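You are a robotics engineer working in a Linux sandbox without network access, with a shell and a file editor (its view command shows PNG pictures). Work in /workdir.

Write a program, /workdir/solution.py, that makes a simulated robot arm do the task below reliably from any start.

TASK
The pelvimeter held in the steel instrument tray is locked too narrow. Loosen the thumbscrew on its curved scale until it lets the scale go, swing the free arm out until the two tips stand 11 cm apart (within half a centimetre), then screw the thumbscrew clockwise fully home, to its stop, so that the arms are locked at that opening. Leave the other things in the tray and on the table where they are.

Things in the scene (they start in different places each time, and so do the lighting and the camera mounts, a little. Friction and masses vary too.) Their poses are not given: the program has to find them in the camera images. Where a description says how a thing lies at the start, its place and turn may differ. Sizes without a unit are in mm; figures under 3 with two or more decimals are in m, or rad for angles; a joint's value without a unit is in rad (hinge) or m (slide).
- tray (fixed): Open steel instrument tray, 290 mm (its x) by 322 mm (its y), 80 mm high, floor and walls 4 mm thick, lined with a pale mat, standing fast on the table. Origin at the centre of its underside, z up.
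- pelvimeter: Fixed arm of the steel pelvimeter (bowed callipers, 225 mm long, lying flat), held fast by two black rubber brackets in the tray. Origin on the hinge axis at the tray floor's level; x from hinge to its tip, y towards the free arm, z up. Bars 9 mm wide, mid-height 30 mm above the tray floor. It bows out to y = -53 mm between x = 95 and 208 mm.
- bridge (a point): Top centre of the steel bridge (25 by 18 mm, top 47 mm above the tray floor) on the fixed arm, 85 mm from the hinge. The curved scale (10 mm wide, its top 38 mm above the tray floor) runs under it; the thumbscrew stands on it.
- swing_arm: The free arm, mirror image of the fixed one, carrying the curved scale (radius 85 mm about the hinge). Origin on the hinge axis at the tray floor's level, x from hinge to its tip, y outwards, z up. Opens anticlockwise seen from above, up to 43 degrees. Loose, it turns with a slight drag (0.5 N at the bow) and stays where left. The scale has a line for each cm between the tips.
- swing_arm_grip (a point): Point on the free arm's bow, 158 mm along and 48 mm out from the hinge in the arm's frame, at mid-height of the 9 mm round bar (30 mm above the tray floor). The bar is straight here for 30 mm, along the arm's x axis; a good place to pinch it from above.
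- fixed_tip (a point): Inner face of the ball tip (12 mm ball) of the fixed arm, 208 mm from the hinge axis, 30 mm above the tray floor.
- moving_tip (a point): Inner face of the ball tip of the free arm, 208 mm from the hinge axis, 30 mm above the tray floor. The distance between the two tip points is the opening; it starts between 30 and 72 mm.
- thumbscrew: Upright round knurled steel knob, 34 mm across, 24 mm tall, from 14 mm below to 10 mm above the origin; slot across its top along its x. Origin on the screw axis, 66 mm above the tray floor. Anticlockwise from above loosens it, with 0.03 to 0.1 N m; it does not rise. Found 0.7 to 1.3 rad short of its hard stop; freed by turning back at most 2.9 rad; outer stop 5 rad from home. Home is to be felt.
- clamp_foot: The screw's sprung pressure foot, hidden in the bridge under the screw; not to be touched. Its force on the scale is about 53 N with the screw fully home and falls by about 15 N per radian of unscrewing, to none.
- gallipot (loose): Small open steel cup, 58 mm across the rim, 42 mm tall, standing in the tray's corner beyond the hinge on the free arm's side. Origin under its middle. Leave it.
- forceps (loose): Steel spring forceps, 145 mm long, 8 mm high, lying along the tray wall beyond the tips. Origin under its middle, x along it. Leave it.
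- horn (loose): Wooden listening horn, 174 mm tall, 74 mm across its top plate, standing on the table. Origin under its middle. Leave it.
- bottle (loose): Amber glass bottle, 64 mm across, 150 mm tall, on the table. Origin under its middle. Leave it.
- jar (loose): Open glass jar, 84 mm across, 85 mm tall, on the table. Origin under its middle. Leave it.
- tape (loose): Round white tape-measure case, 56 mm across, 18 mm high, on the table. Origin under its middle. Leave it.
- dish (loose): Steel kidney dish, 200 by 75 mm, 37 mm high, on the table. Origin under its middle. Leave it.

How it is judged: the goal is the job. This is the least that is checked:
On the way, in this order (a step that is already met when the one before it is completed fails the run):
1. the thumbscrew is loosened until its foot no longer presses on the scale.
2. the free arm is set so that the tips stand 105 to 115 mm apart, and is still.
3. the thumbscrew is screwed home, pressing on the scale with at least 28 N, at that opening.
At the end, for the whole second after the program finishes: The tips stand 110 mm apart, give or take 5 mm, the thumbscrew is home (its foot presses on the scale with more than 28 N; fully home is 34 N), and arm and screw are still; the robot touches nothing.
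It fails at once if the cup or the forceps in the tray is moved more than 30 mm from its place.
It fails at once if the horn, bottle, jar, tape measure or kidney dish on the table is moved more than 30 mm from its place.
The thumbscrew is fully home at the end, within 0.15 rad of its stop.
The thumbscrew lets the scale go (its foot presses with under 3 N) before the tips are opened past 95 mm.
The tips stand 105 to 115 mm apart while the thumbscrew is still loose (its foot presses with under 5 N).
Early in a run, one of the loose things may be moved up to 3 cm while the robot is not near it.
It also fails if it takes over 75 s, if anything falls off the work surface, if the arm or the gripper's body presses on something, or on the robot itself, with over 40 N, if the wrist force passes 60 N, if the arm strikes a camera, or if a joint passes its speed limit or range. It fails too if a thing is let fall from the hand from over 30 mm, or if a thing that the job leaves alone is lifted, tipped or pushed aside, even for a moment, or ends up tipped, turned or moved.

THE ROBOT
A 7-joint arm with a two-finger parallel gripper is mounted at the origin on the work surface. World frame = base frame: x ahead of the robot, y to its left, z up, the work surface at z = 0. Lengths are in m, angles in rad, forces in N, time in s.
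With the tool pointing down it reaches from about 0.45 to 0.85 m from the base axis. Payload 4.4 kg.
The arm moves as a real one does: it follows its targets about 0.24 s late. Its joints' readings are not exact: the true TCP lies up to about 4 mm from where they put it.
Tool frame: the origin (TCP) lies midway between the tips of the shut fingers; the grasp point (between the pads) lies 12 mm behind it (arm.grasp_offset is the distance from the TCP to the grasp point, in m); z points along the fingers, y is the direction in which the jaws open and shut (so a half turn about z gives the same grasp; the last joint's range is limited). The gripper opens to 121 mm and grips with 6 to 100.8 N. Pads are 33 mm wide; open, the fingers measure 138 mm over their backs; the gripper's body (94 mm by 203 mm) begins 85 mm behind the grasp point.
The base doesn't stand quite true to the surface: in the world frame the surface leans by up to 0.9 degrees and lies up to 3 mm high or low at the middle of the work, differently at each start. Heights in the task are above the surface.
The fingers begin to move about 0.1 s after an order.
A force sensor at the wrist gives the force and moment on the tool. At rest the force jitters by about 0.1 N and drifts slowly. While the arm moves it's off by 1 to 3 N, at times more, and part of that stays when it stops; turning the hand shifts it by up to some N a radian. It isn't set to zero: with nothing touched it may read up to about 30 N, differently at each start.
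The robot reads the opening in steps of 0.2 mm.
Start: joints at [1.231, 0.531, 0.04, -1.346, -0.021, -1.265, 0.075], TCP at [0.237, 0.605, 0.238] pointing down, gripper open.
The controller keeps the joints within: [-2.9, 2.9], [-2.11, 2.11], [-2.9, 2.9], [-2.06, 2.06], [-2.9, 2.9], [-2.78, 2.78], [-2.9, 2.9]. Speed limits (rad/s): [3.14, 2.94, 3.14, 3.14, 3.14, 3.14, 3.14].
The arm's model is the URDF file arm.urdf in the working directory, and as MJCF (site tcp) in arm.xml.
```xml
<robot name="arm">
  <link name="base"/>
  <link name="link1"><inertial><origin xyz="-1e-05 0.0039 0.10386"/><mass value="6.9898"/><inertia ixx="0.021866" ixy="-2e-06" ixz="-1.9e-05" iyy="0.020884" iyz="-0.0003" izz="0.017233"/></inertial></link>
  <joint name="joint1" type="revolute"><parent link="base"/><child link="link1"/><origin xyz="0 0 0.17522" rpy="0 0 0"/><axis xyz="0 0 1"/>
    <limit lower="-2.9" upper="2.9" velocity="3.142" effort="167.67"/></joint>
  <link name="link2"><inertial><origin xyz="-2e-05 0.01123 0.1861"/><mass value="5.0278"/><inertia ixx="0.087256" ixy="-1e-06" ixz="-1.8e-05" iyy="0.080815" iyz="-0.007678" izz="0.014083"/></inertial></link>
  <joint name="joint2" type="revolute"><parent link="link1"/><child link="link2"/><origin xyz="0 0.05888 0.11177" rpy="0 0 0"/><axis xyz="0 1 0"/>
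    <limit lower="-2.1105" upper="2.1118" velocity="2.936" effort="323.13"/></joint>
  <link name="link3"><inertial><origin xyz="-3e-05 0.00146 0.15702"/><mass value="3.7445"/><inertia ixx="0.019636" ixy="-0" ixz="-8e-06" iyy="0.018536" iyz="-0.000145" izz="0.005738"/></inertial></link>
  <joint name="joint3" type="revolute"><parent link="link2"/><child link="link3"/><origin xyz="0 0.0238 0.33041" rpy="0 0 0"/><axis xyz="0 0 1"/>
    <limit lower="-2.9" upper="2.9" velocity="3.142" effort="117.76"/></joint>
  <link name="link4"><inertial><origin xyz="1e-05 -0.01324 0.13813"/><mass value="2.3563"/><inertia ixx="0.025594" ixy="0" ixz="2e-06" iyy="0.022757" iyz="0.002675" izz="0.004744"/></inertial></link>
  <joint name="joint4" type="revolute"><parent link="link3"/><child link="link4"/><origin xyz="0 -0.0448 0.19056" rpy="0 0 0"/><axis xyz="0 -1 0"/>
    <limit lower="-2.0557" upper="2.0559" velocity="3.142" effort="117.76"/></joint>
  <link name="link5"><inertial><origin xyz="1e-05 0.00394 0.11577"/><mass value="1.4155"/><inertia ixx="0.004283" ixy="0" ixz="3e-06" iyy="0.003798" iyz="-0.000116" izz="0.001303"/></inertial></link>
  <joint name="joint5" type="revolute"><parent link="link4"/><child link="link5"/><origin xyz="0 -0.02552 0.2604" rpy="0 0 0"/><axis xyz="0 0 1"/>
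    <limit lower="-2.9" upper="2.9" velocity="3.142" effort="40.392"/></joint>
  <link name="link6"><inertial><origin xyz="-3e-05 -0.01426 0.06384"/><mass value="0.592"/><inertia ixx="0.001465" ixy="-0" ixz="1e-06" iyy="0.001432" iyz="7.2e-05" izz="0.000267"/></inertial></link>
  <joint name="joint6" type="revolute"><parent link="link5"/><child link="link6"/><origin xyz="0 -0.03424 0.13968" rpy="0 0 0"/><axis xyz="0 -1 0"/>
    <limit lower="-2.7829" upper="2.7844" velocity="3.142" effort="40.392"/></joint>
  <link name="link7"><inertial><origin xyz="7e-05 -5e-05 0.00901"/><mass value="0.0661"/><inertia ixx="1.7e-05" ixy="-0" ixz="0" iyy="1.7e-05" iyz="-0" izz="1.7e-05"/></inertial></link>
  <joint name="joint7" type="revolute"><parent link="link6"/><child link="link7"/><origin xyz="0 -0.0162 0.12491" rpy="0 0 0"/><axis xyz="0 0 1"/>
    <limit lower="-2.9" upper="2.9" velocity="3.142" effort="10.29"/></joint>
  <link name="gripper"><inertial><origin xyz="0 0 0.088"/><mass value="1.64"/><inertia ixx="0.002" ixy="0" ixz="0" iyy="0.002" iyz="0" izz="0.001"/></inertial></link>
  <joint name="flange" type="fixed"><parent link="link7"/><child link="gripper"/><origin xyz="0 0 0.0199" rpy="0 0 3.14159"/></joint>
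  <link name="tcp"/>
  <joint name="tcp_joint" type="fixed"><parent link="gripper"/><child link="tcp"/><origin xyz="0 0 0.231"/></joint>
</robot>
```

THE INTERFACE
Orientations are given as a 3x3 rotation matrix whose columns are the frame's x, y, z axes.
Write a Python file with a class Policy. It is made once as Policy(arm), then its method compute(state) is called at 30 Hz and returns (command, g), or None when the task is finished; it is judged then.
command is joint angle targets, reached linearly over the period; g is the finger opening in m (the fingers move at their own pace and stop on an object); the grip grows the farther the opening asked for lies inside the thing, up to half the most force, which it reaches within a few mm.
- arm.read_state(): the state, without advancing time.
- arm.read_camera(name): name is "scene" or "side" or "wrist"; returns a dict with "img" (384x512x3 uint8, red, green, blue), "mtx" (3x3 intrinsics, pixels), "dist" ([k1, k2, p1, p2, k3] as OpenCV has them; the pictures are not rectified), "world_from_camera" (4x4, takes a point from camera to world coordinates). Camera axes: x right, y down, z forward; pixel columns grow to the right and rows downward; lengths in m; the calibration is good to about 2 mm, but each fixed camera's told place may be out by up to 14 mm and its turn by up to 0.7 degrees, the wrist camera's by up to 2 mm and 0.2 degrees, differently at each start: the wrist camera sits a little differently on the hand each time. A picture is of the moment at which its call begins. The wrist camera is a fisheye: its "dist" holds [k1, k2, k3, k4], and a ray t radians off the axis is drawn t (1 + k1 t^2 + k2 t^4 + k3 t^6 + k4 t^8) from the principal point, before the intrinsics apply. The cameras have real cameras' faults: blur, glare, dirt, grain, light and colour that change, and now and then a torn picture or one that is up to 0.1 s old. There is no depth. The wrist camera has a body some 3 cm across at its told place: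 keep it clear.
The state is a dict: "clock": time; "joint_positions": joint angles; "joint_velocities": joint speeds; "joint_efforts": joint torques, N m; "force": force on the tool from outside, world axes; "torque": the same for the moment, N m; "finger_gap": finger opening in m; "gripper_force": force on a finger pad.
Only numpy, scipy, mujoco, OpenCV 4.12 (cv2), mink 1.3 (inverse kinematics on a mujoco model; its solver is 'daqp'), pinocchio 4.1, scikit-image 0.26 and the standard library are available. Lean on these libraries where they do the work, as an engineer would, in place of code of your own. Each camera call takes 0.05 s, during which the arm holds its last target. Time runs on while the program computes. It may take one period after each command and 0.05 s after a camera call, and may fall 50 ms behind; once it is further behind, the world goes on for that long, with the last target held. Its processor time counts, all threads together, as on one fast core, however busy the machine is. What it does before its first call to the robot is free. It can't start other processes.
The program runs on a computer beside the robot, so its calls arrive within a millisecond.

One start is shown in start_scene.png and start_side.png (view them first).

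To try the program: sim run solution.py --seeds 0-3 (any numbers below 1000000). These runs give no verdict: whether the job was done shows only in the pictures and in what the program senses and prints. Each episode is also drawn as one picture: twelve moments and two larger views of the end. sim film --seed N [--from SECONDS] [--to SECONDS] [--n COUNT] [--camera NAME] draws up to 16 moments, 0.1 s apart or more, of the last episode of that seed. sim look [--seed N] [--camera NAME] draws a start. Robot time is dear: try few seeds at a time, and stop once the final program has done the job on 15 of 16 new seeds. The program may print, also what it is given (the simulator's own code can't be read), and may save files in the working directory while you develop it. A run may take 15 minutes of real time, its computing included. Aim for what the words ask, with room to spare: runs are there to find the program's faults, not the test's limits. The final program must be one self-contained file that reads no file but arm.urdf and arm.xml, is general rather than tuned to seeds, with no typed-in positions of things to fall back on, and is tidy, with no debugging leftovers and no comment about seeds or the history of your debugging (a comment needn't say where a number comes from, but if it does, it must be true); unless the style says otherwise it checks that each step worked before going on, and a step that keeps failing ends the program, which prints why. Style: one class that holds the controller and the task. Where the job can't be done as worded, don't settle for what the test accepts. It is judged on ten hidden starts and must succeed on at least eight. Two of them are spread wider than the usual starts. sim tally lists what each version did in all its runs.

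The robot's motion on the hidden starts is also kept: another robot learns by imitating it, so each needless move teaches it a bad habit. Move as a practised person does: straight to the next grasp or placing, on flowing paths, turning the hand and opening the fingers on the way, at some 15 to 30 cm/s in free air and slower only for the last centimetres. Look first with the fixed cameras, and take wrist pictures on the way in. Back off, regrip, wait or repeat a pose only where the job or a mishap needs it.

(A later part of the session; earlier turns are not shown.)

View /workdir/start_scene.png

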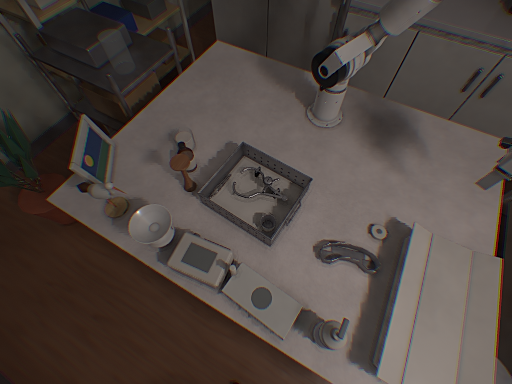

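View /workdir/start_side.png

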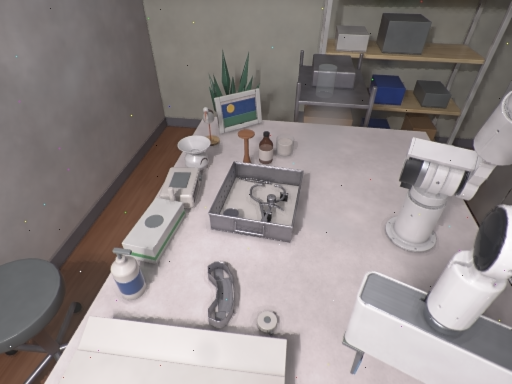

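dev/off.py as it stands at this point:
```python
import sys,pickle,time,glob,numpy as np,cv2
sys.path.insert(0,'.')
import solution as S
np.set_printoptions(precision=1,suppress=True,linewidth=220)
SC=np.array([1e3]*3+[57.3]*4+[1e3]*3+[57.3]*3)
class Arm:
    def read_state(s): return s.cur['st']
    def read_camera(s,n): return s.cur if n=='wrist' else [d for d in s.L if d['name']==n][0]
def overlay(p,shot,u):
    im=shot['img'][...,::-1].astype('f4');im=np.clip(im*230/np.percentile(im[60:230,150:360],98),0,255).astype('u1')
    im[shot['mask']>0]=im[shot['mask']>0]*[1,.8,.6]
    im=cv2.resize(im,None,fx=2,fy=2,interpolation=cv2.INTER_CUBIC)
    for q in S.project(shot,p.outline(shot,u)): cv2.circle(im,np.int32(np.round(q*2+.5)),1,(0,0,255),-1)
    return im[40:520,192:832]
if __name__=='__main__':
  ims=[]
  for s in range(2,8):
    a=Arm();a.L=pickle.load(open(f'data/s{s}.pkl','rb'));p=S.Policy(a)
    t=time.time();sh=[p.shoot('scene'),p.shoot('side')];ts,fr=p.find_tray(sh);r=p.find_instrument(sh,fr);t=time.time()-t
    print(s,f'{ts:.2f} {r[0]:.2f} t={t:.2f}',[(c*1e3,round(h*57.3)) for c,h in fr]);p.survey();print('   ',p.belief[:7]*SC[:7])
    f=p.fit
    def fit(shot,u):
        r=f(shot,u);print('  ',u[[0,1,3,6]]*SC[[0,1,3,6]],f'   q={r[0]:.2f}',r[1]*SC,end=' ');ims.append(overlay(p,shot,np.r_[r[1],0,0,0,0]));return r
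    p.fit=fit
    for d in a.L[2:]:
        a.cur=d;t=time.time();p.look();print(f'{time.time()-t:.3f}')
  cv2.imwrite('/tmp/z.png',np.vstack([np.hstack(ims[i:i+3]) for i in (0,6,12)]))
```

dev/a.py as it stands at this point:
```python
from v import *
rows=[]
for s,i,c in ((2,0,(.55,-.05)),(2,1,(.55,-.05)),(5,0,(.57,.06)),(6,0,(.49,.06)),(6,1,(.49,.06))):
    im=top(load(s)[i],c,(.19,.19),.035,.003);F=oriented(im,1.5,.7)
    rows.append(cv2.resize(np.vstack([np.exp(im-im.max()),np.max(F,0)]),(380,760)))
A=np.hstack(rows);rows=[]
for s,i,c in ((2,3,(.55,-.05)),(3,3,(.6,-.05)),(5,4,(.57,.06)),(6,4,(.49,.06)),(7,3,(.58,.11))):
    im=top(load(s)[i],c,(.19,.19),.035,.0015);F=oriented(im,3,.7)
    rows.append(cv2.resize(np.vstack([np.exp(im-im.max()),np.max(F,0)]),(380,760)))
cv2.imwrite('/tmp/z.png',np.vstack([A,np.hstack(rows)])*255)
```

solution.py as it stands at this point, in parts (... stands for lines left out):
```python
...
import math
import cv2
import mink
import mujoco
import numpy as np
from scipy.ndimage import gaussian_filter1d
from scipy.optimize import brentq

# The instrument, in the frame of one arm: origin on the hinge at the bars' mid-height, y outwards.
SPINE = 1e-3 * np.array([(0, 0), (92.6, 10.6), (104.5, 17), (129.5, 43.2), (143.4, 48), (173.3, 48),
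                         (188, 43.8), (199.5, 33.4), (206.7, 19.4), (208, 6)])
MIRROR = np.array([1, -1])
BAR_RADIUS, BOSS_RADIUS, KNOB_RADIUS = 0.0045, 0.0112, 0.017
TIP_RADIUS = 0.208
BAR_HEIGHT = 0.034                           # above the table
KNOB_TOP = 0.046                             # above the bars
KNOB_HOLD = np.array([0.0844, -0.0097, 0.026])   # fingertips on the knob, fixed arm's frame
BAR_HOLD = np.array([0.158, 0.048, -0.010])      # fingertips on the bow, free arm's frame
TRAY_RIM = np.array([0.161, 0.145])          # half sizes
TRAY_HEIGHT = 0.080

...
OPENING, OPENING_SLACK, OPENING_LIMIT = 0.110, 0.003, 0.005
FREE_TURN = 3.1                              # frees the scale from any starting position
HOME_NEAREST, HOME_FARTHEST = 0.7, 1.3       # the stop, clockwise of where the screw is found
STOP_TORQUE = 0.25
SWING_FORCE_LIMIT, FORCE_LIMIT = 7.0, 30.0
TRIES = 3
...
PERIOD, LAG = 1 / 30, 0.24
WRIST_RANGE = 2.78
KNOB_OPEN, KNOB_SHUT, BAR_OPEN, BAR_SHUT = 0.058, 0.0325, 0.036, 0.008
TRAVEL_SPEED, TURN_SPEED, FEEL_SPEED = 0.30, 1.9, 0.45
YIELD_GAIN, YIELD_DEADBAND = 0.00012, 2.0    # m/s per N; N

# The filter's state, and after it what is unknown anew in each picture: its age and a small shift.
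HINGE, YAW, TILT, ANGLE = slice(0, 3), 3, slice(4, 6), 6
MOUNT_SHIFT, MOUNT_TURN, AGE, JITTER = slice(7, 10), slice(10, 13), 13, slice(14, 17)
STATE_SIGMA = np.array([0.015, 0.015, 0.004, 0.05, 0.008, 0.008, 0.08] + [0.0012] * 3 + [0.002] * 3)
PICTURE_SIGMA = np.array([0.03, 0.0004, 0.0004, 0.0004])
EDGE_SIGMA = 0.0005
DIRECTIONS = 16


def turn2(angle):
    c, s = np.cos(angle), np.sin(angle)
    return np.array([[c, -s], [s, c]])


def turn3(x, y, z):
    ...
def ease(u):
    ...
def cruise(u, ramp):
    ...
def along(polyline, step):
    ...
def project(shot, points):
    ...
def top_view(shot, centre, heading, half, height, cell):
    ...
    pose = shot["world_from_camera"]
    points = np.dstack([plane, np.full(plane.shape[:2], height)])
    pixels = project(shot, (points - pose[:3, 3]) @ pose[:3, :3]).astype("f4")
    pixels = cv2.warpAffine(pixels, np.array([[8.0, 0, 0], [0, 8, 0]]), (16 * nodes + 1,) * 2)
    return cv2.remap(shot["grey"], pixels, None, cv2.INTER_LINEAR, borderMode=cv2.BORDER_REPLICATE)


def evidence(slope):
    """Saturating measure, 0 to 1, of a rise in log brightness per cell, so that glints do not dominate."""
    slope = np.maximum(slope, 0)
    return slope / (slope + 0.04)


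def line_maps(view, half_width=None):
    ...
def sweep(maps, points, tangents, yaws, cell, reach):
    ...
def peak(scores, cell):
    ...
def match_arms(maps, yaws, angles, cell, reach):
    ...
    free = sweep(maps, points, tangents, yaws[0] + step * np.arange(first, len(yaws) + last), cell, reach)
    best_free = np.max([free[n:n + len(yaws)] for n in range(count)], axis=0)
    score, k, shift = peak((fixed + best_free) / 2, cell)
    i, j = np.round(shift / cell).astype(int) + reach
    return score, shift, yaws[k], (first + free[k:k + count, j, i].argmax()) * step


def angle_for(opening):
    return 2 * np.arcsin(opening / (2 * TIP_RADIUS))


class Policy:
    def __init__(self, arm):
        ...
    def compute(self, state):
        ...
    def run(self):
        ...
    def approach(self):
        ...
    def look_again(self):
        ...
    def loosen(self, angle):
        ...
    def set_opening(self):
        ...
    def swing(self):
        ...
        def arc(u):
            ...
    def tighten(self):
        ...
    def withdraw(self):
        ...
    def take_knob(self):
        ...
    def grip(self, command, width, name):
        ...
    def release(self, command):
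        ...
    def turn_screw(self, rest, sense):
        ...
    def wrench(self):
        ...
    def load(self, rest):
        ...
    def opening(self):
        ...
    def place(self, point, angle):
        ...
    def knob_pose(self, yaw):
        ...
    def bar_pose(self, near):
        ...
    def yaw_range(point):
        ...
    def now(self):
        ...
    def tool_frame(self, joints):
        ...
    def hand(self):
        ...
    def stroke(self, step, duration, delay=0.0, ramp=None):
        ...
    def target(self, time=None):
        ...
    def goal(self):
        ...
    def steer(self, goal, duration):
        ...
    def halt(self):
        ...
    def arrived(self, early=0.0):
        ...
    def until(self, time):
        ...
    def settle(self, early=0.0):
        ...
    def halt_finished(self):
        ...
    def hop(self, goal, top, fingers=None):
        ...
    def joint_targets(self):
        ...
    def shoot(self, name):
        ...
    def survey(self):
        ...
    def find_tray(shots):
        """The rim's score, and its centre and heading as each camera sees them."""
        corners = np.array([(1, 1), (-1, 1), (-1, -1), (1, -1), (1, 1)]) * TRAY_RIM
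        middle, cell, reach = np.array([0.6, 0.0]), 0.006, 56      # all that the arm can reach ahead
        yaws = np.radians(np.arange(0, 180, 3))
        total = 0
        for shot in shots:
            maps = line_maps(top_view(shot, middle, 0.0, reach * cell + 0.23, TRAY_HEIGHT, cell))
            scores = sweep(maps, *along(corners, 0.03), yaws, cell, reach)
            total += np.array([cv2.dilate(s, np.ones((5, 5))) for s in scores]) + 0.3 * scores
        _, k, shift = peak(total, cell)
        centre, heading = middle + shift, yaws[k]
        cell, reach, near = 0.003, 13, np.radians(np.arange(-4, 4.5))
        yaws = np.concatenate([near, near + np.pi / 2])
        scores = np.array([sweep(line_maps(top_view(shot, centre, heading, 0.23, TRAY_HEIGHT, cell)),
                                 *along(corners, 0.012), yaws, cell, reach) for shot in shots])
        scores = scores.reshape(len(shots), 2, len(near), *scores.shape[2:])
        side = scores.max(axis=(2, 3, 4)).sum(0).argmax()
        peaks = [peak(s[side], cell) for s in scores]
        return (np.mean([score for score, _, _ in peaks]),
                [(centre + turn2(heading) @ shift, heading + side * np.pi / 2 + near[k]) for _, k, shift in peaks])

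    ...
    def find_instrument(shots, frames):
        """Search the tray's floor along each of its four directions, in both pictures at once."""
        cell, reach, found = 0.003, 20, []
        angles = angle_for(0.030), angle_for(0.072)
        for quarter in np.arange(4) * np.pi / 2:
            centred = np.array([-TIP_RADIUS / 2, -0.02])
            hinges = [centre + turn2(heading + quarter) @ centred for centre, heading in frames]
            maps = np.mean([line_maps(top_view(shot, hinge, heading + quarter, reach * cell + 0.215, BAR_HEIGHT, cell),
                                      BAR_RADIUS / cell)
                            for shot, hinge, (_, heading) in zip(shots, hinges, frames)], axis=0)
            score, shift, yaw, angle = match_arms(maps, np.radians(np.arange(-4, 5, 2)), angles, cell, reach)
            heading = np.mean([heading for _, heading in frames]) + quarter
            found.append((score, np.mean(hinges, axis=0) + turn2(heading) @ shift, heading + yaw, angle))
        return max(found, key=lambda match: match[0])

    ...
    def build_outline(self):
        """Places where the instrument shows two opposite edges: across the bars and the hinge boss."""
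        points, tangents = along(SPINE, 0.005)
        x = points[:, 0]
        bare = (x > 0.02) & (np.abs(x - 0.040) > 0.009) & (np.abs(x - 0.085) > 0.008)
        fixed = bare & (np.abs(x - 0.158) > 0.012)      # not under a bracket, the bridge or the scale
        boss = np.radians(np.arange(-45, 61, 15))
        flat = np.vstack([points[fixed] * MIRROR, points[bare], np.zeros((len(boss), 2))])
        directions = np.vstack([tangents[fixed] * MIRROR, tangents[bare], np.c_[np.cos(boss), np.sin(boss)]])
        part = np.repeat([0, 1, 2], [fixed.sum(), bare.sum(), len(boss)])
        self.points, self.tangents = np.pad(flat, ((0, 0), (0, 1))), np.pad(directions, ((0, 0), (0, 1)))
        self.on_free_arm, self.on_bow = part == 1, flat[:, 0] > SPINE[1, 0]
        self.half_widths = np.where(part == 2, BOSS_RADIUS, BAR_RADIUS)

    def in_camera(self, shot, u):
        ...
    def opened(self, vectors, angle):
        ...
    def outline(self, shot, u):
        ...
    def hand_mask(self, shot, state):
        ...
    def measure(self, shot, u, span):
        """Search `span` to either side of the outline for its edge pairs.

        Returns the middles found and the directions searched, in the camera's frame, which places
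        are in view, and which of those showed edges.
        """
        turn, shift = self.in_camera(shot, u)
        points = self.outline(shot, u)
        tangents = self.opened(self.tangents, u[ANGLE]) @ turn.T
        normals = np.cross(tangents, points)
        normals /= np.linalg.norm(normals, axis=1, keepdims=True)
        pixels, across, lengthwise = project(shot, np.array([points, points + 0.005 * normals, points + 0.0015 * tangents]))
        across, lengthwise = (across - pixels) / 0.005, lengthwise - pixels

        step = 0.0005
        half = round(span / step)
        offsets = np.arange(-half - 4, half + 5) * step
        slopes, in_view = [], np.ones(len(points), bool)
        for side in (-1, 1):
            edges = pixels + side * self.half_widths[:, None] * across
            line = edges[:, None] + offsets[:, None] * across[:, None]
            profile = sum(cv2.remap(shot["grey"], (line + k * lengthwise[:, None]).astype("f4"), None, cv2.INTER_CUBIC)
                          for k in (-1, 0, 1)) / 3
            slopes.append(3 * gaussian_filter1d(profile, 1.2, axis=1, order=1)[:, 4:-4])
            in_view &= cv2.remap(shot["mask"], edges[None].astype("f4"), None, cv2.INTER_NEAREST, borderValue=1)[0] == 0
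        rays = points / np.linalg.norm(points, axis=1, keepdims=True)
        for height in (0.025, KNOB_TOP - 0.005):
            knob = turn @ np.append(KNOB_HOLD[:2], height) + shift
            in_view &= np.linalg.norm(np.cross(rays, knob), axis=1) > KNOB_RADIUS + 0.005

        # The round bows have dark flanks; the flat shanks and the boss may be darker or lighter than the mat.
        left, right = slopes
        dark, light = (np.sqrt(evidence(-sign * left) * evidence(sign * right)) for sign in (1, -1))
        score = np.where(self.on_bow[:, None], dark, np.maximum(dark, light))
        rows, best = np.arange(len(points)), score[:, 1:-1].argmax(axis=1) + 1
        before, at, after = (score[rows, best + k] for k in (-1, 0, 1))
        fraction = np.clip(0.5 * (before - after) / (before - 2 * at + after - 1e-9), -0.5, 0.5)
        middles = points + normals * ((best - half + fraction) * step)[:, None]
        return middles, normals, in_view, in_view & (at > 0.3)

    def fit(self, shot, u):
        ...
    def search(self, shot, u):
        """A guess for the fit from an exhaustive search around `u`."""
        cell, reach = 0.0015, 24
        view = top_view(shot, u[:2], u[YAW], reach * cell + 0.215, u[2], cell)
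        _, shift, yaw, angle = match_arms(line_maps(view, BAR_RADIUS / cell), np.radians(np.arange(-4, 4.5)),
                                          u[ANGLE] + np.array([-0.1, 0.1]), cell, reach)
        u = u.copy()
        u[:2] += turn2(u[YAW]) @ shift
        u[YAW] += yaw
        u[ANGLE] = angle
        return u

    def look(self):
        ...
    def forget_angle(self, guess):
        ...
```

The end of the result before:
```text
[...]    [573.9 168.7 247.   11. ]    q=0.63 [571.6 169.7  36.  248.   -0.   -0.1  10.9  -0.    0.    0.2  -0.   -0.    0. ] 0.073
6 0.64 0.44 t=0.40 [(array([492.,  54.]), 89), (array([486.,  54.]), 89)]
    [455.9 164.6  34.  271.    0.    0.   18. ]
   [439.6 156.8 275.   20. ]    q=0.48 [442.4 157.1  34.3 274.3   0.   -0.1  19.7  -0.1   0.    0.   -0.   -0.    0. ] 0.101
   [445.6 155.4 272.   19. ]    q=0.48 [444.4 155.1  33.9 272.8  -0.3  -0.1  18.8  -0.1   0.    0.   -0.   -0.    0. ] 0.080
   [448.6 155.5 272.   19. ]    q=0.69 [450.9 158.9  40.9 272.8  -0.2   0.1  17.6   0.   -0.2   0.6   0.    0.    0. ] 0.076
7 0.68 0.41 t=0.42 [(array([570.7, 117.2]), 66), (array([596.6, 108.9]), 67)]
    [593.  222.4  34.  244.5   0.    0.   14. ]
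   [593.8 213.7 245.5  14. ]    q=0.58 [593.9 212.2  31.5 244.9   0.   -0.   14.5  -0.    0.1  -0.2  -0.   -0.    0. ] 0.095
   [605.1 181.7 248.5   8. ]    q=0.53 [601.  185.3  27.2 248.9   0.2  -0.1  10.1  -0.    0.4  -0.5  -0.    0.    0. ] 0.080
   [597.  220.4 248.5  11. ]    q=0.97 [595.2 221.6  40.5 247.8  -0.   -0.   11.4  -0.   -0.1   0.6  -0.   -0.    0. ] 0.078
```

```bash
cd /workdir; cat > dev/a.py <<'E'
from off import *
views,X,V=pickle.load(open('data/cal.pk','rb'))
out=[]
for (s,i),x in list(zip(views,X))[1:8:2]+[(views[6],X[6])]:
    d=pickle.load(open(f'data/s{s}.pkl','rb'))[i]; d['grey']=np.log(cv2.cvtColor(d['img'],cv2.COLOR_RGB2GRAY).astype('f4')+6)
    v=S.top_view(d,x[:2],x[3],.24,x[2],.0015);m=S.line_maps(v,3);c=v.shape[0]//2
    sl=np.s_[c-45:c+80,c-12:c+150]
    row=[]
    for im in (np.exp(v[sl]-np.percentile(v[sl],98)),m[0].max(0)[sl],m[1].max(0)[sl]):
        im=cv2.cvtColor(cv2.resize(np.clip(im*255,0,255).astype('u1'),None,fx=4,fy=4,interpolation=cv2.INTER_LINEAR),cv2.COLOR_GRAY2BGR)
        for P in (S.SPINE*S.MIRROR,S.SPINE@S.turn2(x[4]).T): cv2.polylines(im,[np.int32((P/.0015+(12,45))*4+2)],False,(0,0,255))
        row.append(im)
    out.append(np.hstack(row))
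cv2.imwrite('/tmp/z.png',np.vstack(out[:3]+out[4:]))
E
python dev/a.py
```

View /tmp/z.png

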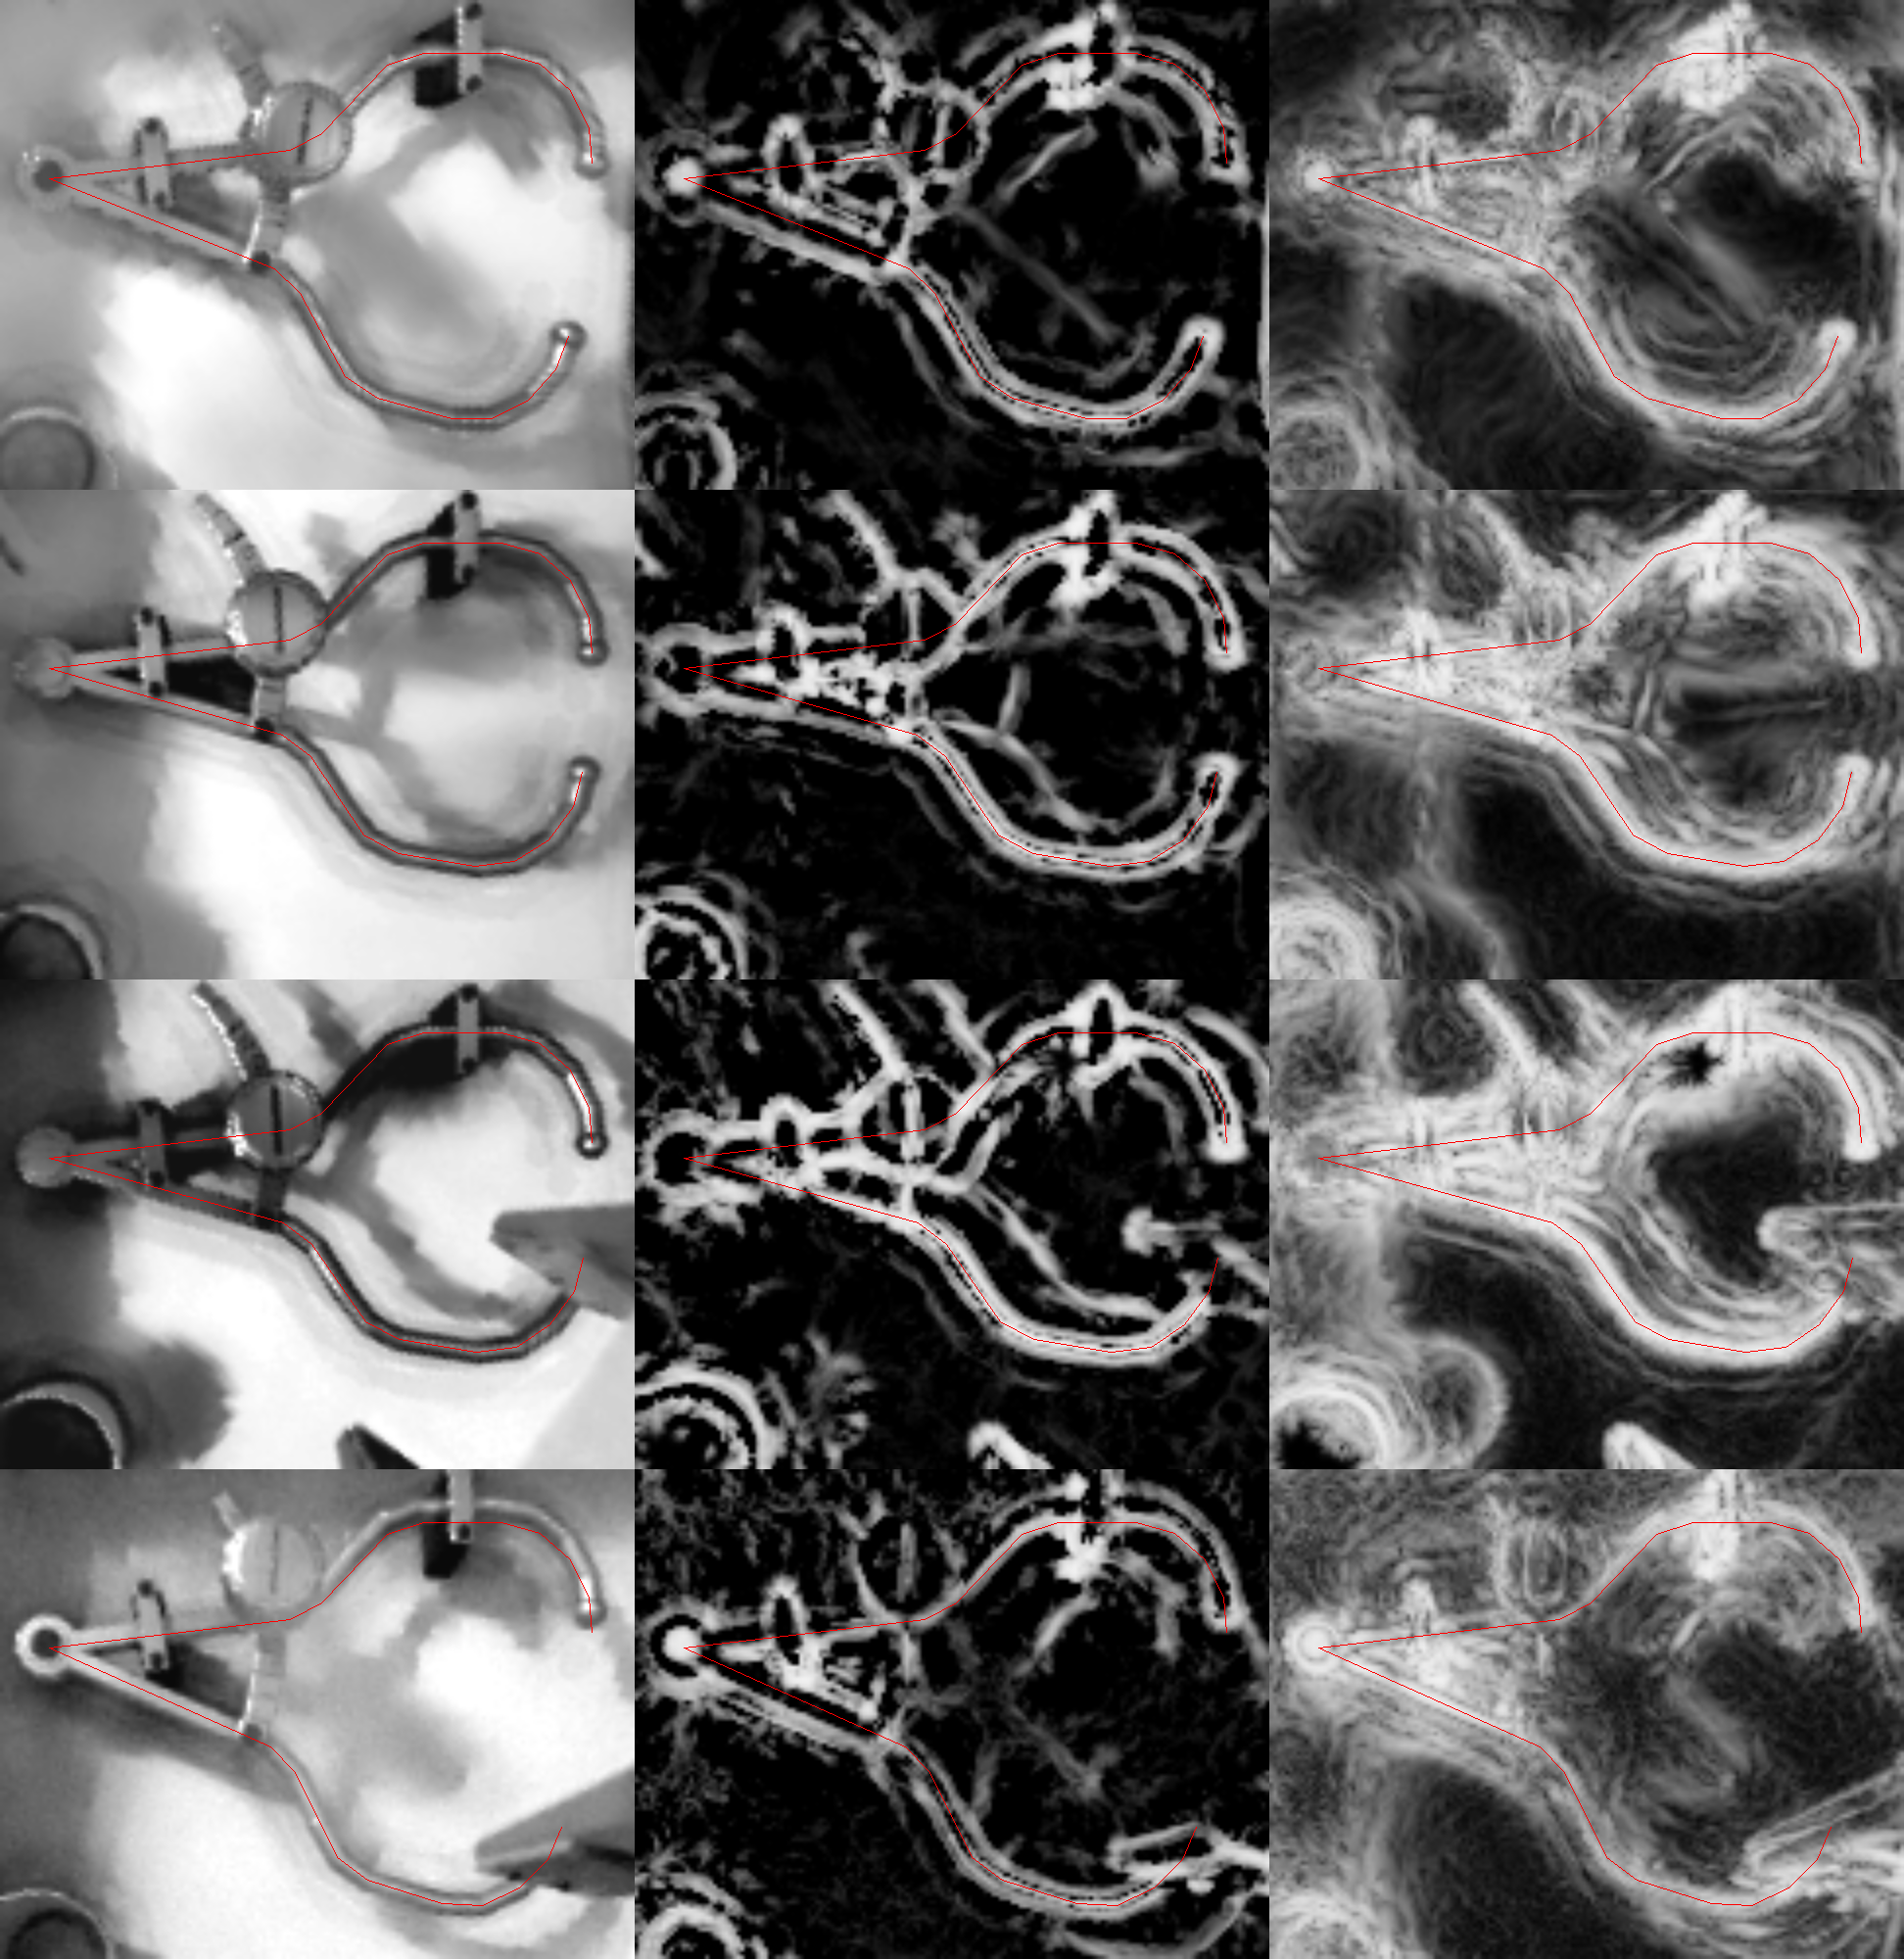

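```bash
cd /workdir; cat > dev/a.py <<'E'
from off import *
from scipy.ndimage import gaussian_filter1d as gf
views,X,V=pickle.load(open('data/cal.pk','rb'))
X[6][3]-=.03;X[6][4]+=.03
out=[]
P,T=S.along(S.SPINE,.002)
for (s,i),x in list(zip(views,X))[:8]:
    d=pickle.load(open(f'data/s{s}.pkl','rb'))[i]; g=np.log(cv2.cvtColor(d['img'],cv2.COLOR_RGB2GRAY).astype('f4')+6)
    W=np.vstack([P*S.MIRROR@S.turn2(x[3]).T,P@S.turn2(x[3]+x[4]).T])+x[:2];TT=np.vstack([T*S.MIRROR@S.turn2(x[3]).T,T@S.turn2(x[3]+x[4]).T])
    W=np.c_[W,np.full(len(W),x[2])];TT=np.c_[TT,0*TT[:,0]];C=d['world_from_camera']
    n=np.cross(TT,W-C[:3,3]);n/=np.linalg.norm(n,axis=1)[:,None]
    G=W[None]+n[None]*(np.arange(-30,31)*.0005)[:,None,None]
    I=cv2.remap(g,S.project(d,(G-C[:3,3])@C[:3,:3]).astype('f4'),None,cv2.INTER_CUBIC);I=gf(I,1,axis=1)
    e=gf(I,1.2,axis=0,order=1)*3;v=gf(I,1.8,axis=0,order=2)*8;R=lambda a,k:np.roll(a,k,0)
    ev=lambda a,c=.04:np.maximum(a,0)/(np.maximum(a,0)+c)
    f1=np.sqrt(ev(-R(e,9),.1)*ev(R(e,-9),.1)); f2=np.sqrt(ev(R(v,7),.1)*ev(R(v,-7),.1)); 
    out.append(np.hstack([np.exp(I-np.percentile(I,97)),f1,f2]));out.append(np.ones((1,out[-1].shape[1])))
cv2.imwrite('/tmp/z.png',cv2.resize(np.clip(np.vstack(out)*255,0,255).astype('u1'),None,fx=2.5,fy=3))
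E
python dev/a.py
```

View /tmp/z.png

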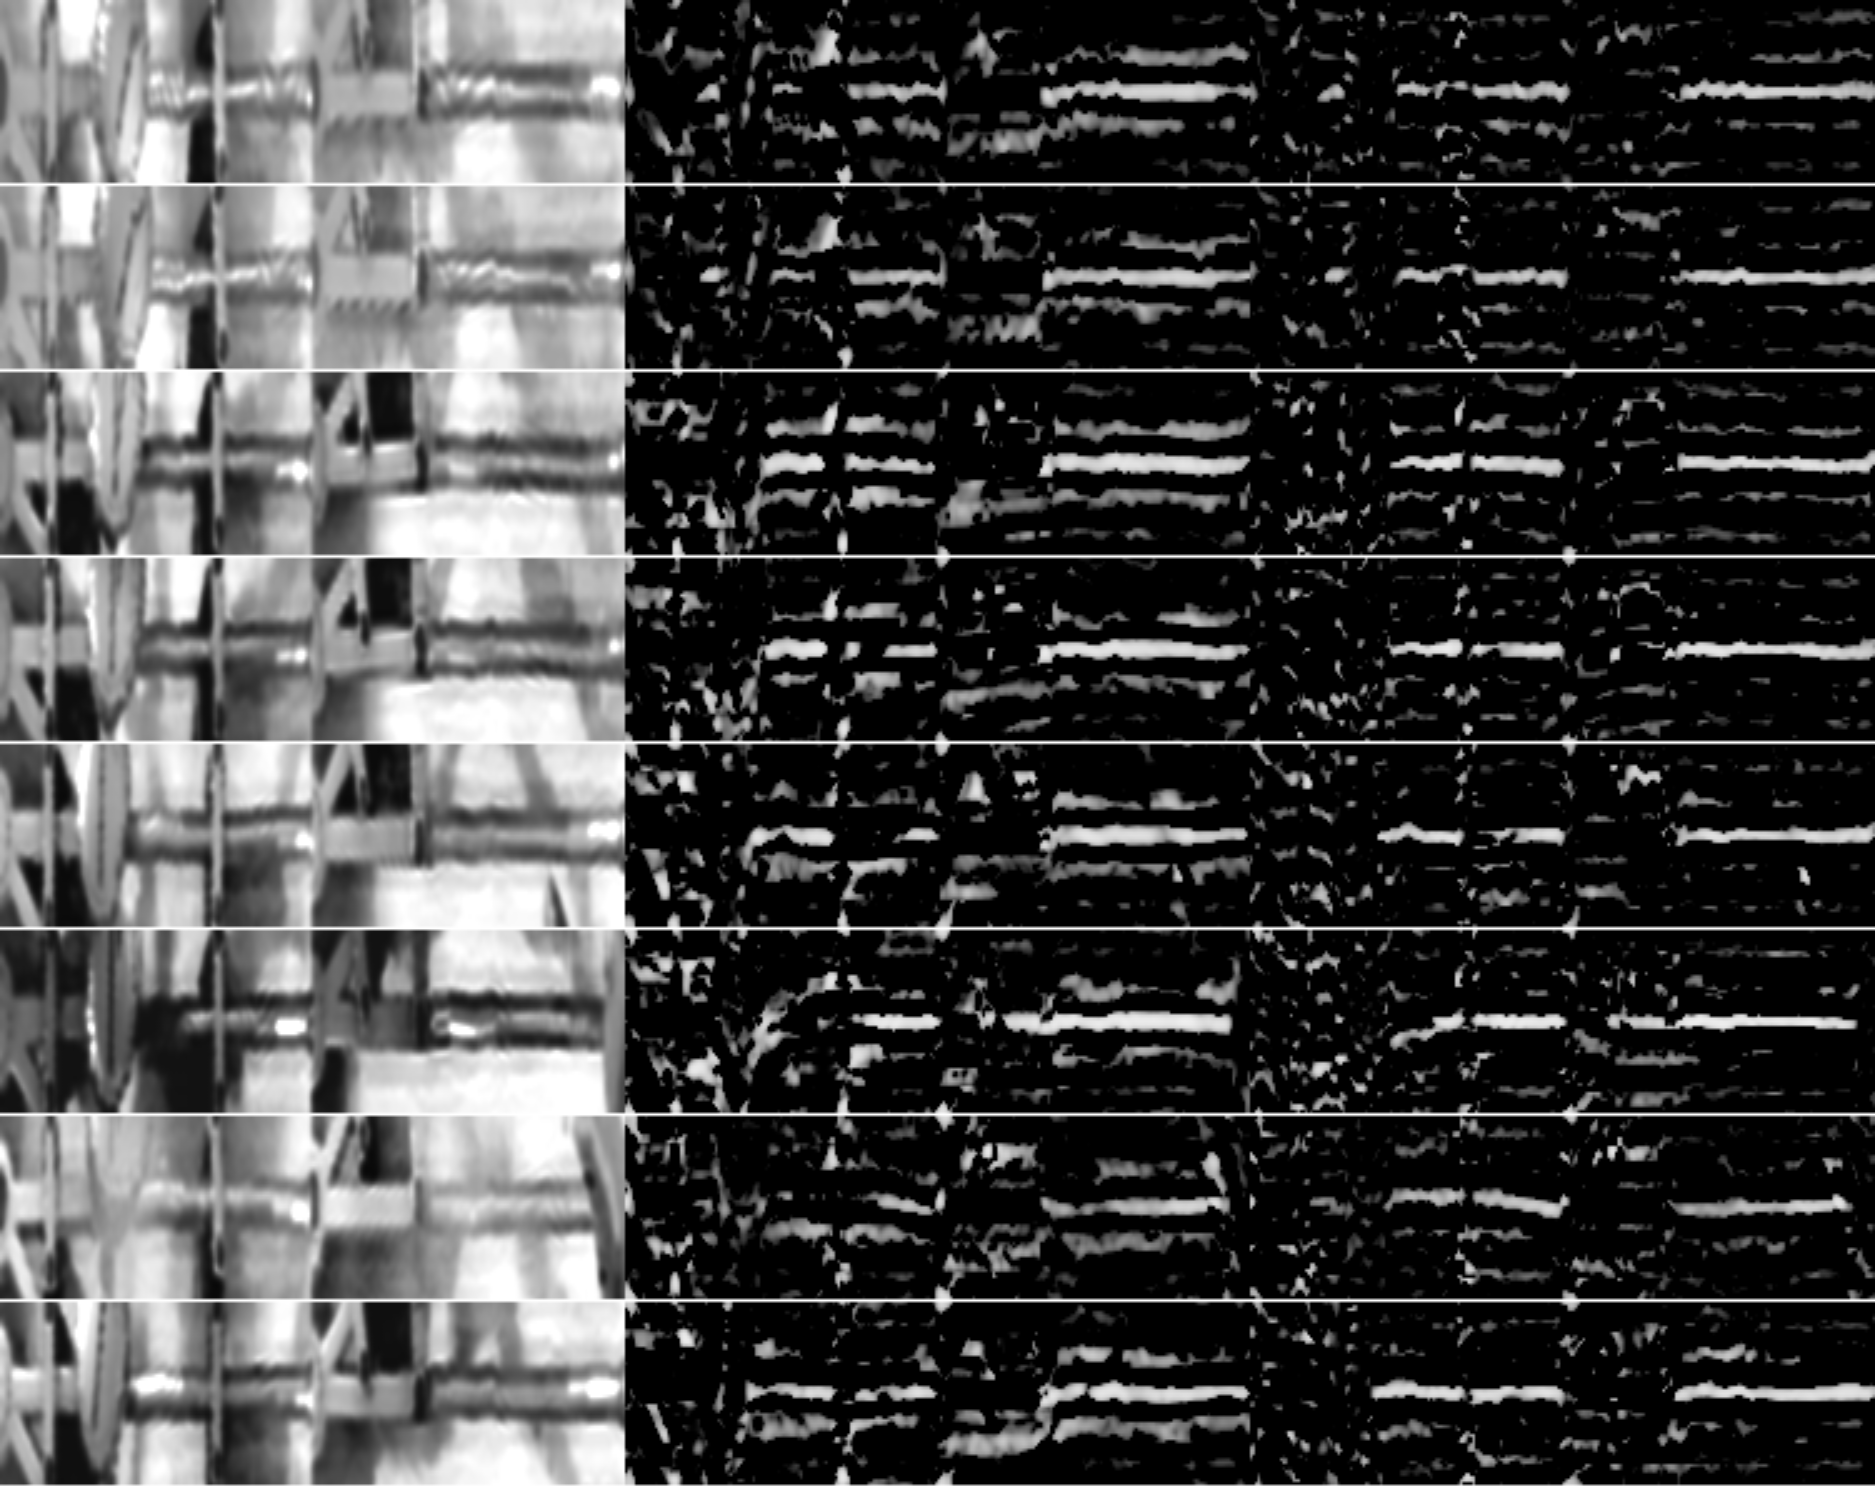

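```bash
cd /workdir; python - <<'E'
s=open('solution.py').read()
a=s.index('def evidence'); b=s.index('def angle_for')
s=s[:a]+'''def evidence(contrast, half=0.04):
    """Saturating measure, 0 to 1, of a contrast in log brightness, so that glints do not dominate."""
    contrast = np.maximum(contrast, 0)
    return contrast / (contrast + half)


def derivative(view, dx, dy):
    """Brightness derivative per cell."""
    return cv2.Sobel(view, -1, dx, dy, scale=2.0 ** (dx + dy - 4))


def beside(view, normal, distance):
    """What lies `distance` cells along `normal` from each cell."""
    (nx, ny), size = normal, view.shape[::-1]
    return cv2.warpAffine(view, np.array([[1, 0, -distance * nx], [0, 1, -distance * ny]]), size)


def edge_maps(view):
    """For each direction, the evidence for an edge running that way."""
    gx, gy = derivative(view, 1, 0), derivative(view, 0, 1)
    return np.array([evidence(np.abs(gx * nx + gy * ny) - np.abs(gx * ny - gy * nx)) for nx, ny in NORMALS])


def bar_maps(view, cell):
    """The same for a dark bar, as the instrument looks from afar."""
    gx, gy, half = derivative(view, 1, 0), derivative(view, 0, 1), BAR_RADIUS / cell
    slopes = [(gx * nx + gy * ny, (nx, ny)) for nx, ny in NORMALS]
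    return np.array([evidence(np.minimum(beside(s, n, half), -beside(s, n, -half))) for s, n in slopes])


def flank_maps(view, cell):
    """The same for the two dark flanks that a round steel bar shows from close by."""
    gxx, gxy, gyy, half = derivative(view, 2, 0), derivative(view, 1, 1), derivative(view, 0, 2), FLANK / cell
    dips = [(gxx * (nx * nx) + gxy * (2 * nx * ny) + gyy * (ny * ny), (nx, ny)) for nx, ny in NORMALS]
    return np.array([evidence(np.minimum(beside(d, n, half), beside(d, n, -half)), 0.08) for d, n in dips])


def sweep(maps, points, tangents, yaws, cell, reach, middle=(0, 0)):
    """Mean evidence along an outline for each yaw and each shift within `reach` cells.

    The maps are centred on the point `middle` of the outline's frame.
    """
    size, corner = 2 * reach + 1, maps.shape[1] // 2 - reach
    directions = np.arctan2(tangents[:, 1], tangents[:, 0])
    scores = np.zeros((len(yaws), size, size), "f4")
    for score, yaw in zip(scores, yaws):
        cells = np.round((points @ turn2(yaw).T - middle) / cell).astype(int) + corner
        bins = np.round((directions + yaw) * len(NORMALS) / np.pi).astype(int) % len(NORMALS)
        for k, (i, j) in zip(bins.tolist(), cells.tolist()):
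            score += maps[k, j:j + size, i:i + size]
    return scores / len(points)


def peak(scores, cell):
    """The best of a sweep: its score, yaw index and shift."""
    k, j, i = np.unravel_index(scores.argmax(), scores.shape)
    return float(scores[k, j, i]), k, (np.array([i, j]) - scores.shape[1] // 2) * cell


def match_bows(maps, yaws, angles, cell, reach):
    """Best place for the two bows in maps centred on BOWS_MIDDLE: score, shift, yaw and opening angle."""
    points, tangents = along(SPINE[1:], 0.006)
    step = yaws[1] - yaws[0]
    first, last = math.floor(angles[0] / step), math.ceil(angles[1] / step)
    count = last - first + 1
    fixed = sweep(maps, points * MIRROR, tangents * MIRROR, yaws, cell, reach, BOWS_MIDDLE)
    free = sweep(maps, points, tangents, yaws[0] + step * np.arange(first, len(yaws) + last), cell, reach, BOWS_MIDDLE)
    best_free = np.max([free[n:n + len(yaws)] for n in range(count)], axis=0)
    score, k, shift = peak((fixed + best_free) / 2, cell)
    i, j = np.round(shift / cell).astype(int) + reach
    return score, shift, yaws[k], (first + free[k:k + count, j, i].argmax()) * step


'''+s[b:]
s=s.replace("DIRECTIONS = 16\n","NORMALS = [(-math.sin(k * math.pi / 16), math.cos(k * math.pi / 16)) for k in range(16)]\n")
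s=s.replace("TIP_RADIUS = 0.208\n","FLANK = 0.0035                               # the dark flanks of a bow, from its middle\nTIP_RADIUS = 0.208\nBOWS_MIDDLE, BOWS_HALF = np.array([0.135, 0.055]), 0.135   # a square holding both bows at any opening\n")
s=s.replace("maps = line_maps(top_view(shot, middle","maps = edge_maps(top_view(shot, middle").replace("sweep(line_maps(top","sweep(edge_maps(top")
a=s.index("            centred = np.array([-TIP"); b=s.index("        return max(found")
s=s[:a]+'''            middles = [(centre + turn2(heading + quarter) @ (BOWS_MIDDLE + centred), heading + quarter)
                       for centre, heading in frames]
            maps = np.mean([bar_maps(top_view(shot, *middle, reach * cell + BOWS_HALF, BAR_HEIGHT, cell), cell)
                            for shot, middle in zip(shots, middles)], axis=0)
            score, shift, yaw, angle = match_bows(maps, np.radians(np.arange(-3, 4, 1.5)), angles, cell, reach)
            centre, heading = (np.mean(values, axis=0) for values in zip(*middles))
            found.append((score, centre + turn2(heading) @ (shift - BOWS_MIDDLE), heading + yaw, angle))
        print([round(f[0],2) for f in found])
'''+s[b:]
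s=s.replace("        angles = angle_for(0.030), angle_for(0.072)\n","        angles = angle_for(0.030), angle_for(0.072)\n        centred = np.array([-TIP_RADIUS / 2, -0.02])       # the hinge, were the instrument centred in the tray\n")
a=s.index("        cell, reach = 0.0015, 24"); b=s.index("        u = u.copy()")
s=s[:a]+'''        cell, reach = 0.0015, 26
        view = top_view(shot, u[:2] + turn2(u[YAW]) @ BOWS_MIDDLE, u[YAW], reach * cell + BOWS_HALF, u[2], cell)
        _, shift, yaw, angle = match_bows(flank_maps(view, cell), np.radians(np.arange(-5, 5.1, 0.5)),
                                          u[ANGLE] + np.array([-0.1, 0.1]), cell, reach)
'''+s[b:]
a=s.index("        slopes, in_view = []"); b=s.index("        rays = points /")
s=s[:a]+'''        profiles, in_view = [], np.ones(len(points), bool)
        for side in (-1, 1):
            edges = pixels + side * self.half_widths[:, None] * across
            line = edges[:, None] + offsets[:, None] * across[:, None]
            profiles.append(sum(cv2.remap(shot["grey"], (line + k * lengthwise[:, None]).astype("f4"), None,
                                          cv2.INTER_CUBIC) for k in (-1, 0, 1)) / 3)
            in_view &= cv2.remap(shot["mask"], edges[None].astype("f4"), None, cv2.INTER_NEAREST, borderValue=1)[0] == 0
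'''+s[b:]
a=s.index("        left, right = slopes"); b=s.index("        rows, best =")
s=s[:a]+'''        dips = evidence(gaussian_filter1d(profiles, 1.8, order=2), 0.02)
        slopes = gaussian_filter1d(profiles, 1.3, order=1)
        edges = evidence(np.abs(slopes), 0.03).prod(axis=0) * (slopes.prod(axis=0) < 0)
        score = np.sqrt(np.where(self.on_bow[:, None], dips.prod(axis=0), edges))[:, 7:-7]
'''+s[b:]
s=s.replace("np.arange(-half - 4, half + 5)","np.arange(-half - 7, half + 8)").replace("at > 0.3","at > 0.2")
s=s.replace("np.where(part == 2, BOSS_RADIUS, BAR_RADIUS)","np.where(part == 2, BOSS_RADIUS, np.where(self.on_bow, FLANK, BAR_RADIUS))")
open('solution.py','w').write(s)
E
OMP_NUM_THREADS=1 python dev/off.py
```

```text
[0.23, 0.3, 0.37, 0.27]
2 0.57 0.37 t=0.21 [(array([536.8, -66.4]), 48), (array([554.2, -74. ]), 48)]
[0.23, 0.3, 0.37, 0.27]
    [584.4  38.7  34.  229.5   0.    0.   16.5]
   [584.1  15.3 228.5  15.5]    q=0.71 [583.3  16.9  35.  228.9  -0.1  -0.2  15.5  -0.    0.1   0.1  -0.    0.    0. ] 0.074
   [583.3  16.9 228.9  15.5]    q=0.76 [583.5  16.9  35.  228.8  -0.   -0.1  15.4  -0.    0.1   0.1  -0.    0.    0. ] 0.036
   [583.5  16.9 228.8  15.4]    q=0.25 [584.9  16.9  34.2 228.8  -0.2  -0.1  15.4  -1.   -0.3  -0.1  -0.   -0.1  -0. ] 0.037
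[0.23, 0.28, 0.38, 0.24]
3 0.74 0.38 t=0.21 [(array([609., -51.]), 90), (array([615., -51.]), 89)]
[0.23, 0.28, 0.38, 0.24]
    [568.9  53.4  34.  272.5   0.    0.    7.5]
   [573.5  50.6 269.5   9.5]    q=0.85 [569.   49.7  33.2 271.   -0.1  -0.5   9.7  -0.    0.   -0.1  -0.    0.    0. ] 0.080
   [569.   49.7 271.    9.7]    q=0.85 [568.5  50.2  33.2 271.1  -0.2  -0.8   9.7  -0.    0.   -0.1  -0.    0.1   0. ] 0.039
   [568.5  50.2 271.1   9.7]    q=0.17 [569.   50.4  33.2 271.1  -0.2  -0.8   9.7  -0.5   0.1  -0.   -0.1   0.    0. ] 0.040
[0.23, 0.31, 0.47, 0.28]
4 0.66 0.47 t=0.22 [(array([566.5,  89.9]), 71), (array([582.6,  91. ]), 71)]
[0.23, 0.31, 0.47, 0.28]
    [582.  201.1  34.  248.    0.    0.   15. ]
   [581.4 199.7 251.5  16. ]    q=0.92 [582.6 199.1  34.8 251.2   0.1  -0.1  15.7   0.   -0.    0.1   0.    0.    0. ] 0.073
   [582.6 199.1 251.2  15.7]    q=0.93 [582.4 199.4  35.2 251.2  -0.   -0.1  15.6  -0.   -0.    0.1  -0.    0.    0. ] 0.032
   [582.4 199.4 251.2  15.6]    q=0.84 [583.2 200.9  36.7 251.2   0.1  -0.   15.4  -0.6   0.9   0.5  -0.1  -0.    0. ] 0.035
[0.29, 0.35, 0.22, 0.23]
5 0.59 0.35 t=0.23 [(array([583.8,  64.8]), 160), (array([557.1,  62.2]), 158)]
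[0.29, 0.35, 0.22, 0.23]
    [577.2 178.7  34.  252.    0.    0.    9. ]
   [570.2 162.1 249.5   9.5]    q=0.80 [570.3 163.   35.7 250.1  -0.2  -0.    9.   -0.1   0.    0.2  -0.   -0.   -0. ] 0.106
   [570.3 163.  250.1   9. ]    q=0.89 [570.1 163.3  36.  250.1  -0.3  -0.2   9.   -0.1   0.    0.2  -0.    0.    0. ] 0.054
   [570.1 163.3 250.1   9. ]    q=0.81 [570.8 166.4  36.4 250.1  -0.1  -0.2   8.9  -1.    2.1   0.7  -0.2  -0.1  -0. ] 0.054
[0.23, 0.25, 0.43, 0.29]
6 0.65 0.43 t=0.48 [(array([492.,  54.]), 89), (array([486.,  54.]), 89)]
[0.23, 0.25, 0.43, 0.29]
    [455.9 164.6  34.  270.5   0.    0.   19.5]
   [448.5 157.  269.   21. ]    q=0.93 [449.1 155.9  39.8 269.8   0.3  -0.   20.5  -0.1  -0.1   0.5   0.   -0.   -0. ] 0.071
   [449.1 155.9 269.8  20.5]    q=1.00 [449.3 156.2  40.6 269.7   0.4   0.2  20.4  -0.1  -0.1   0.6   0.   -0.    0. ] 0.036
   [449.3 156.2 269.7  20.4]    q=0.97 [450.1 157.6  41.5 270.1   0.4   0.4  20.1  -0.9   0.6   0.8  -0.   -0.1  -0. ] 0.038
[0.22, 0.28, 0.38, 0.23]
7 0.71 0.38 t=0.39 [(array([573.3, 120.5]), 67), (array([598. , 109.5]), 67)]
[0.22, 0.28, 0.38, 0.23]
    [596.8 223.2  34.  244.    0.    0.   13.5]
   [595.5 220.6 246.5  13. ]    q=0.89 [594.9 218.8  39.2 247.5   0.   -0.   12.   -0.   -0.1   0.5   0.    0.    0. ] 0.102
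   [594.9 218.8 247.5  12. ]    q=0.75 [594.8 219.   39.7 247.5  -0.   -0.   11.9  -0.   -0.1   0.5  -0.    0.    0. ] 0.052
   [594.8 219.  247.5  11.9]    q=0.97 [595.  220.2  40.6 247.7   0.2   0.1  11.7  -0.2   0.7   0.8  -0.   -0.    0. ] 0.052
```

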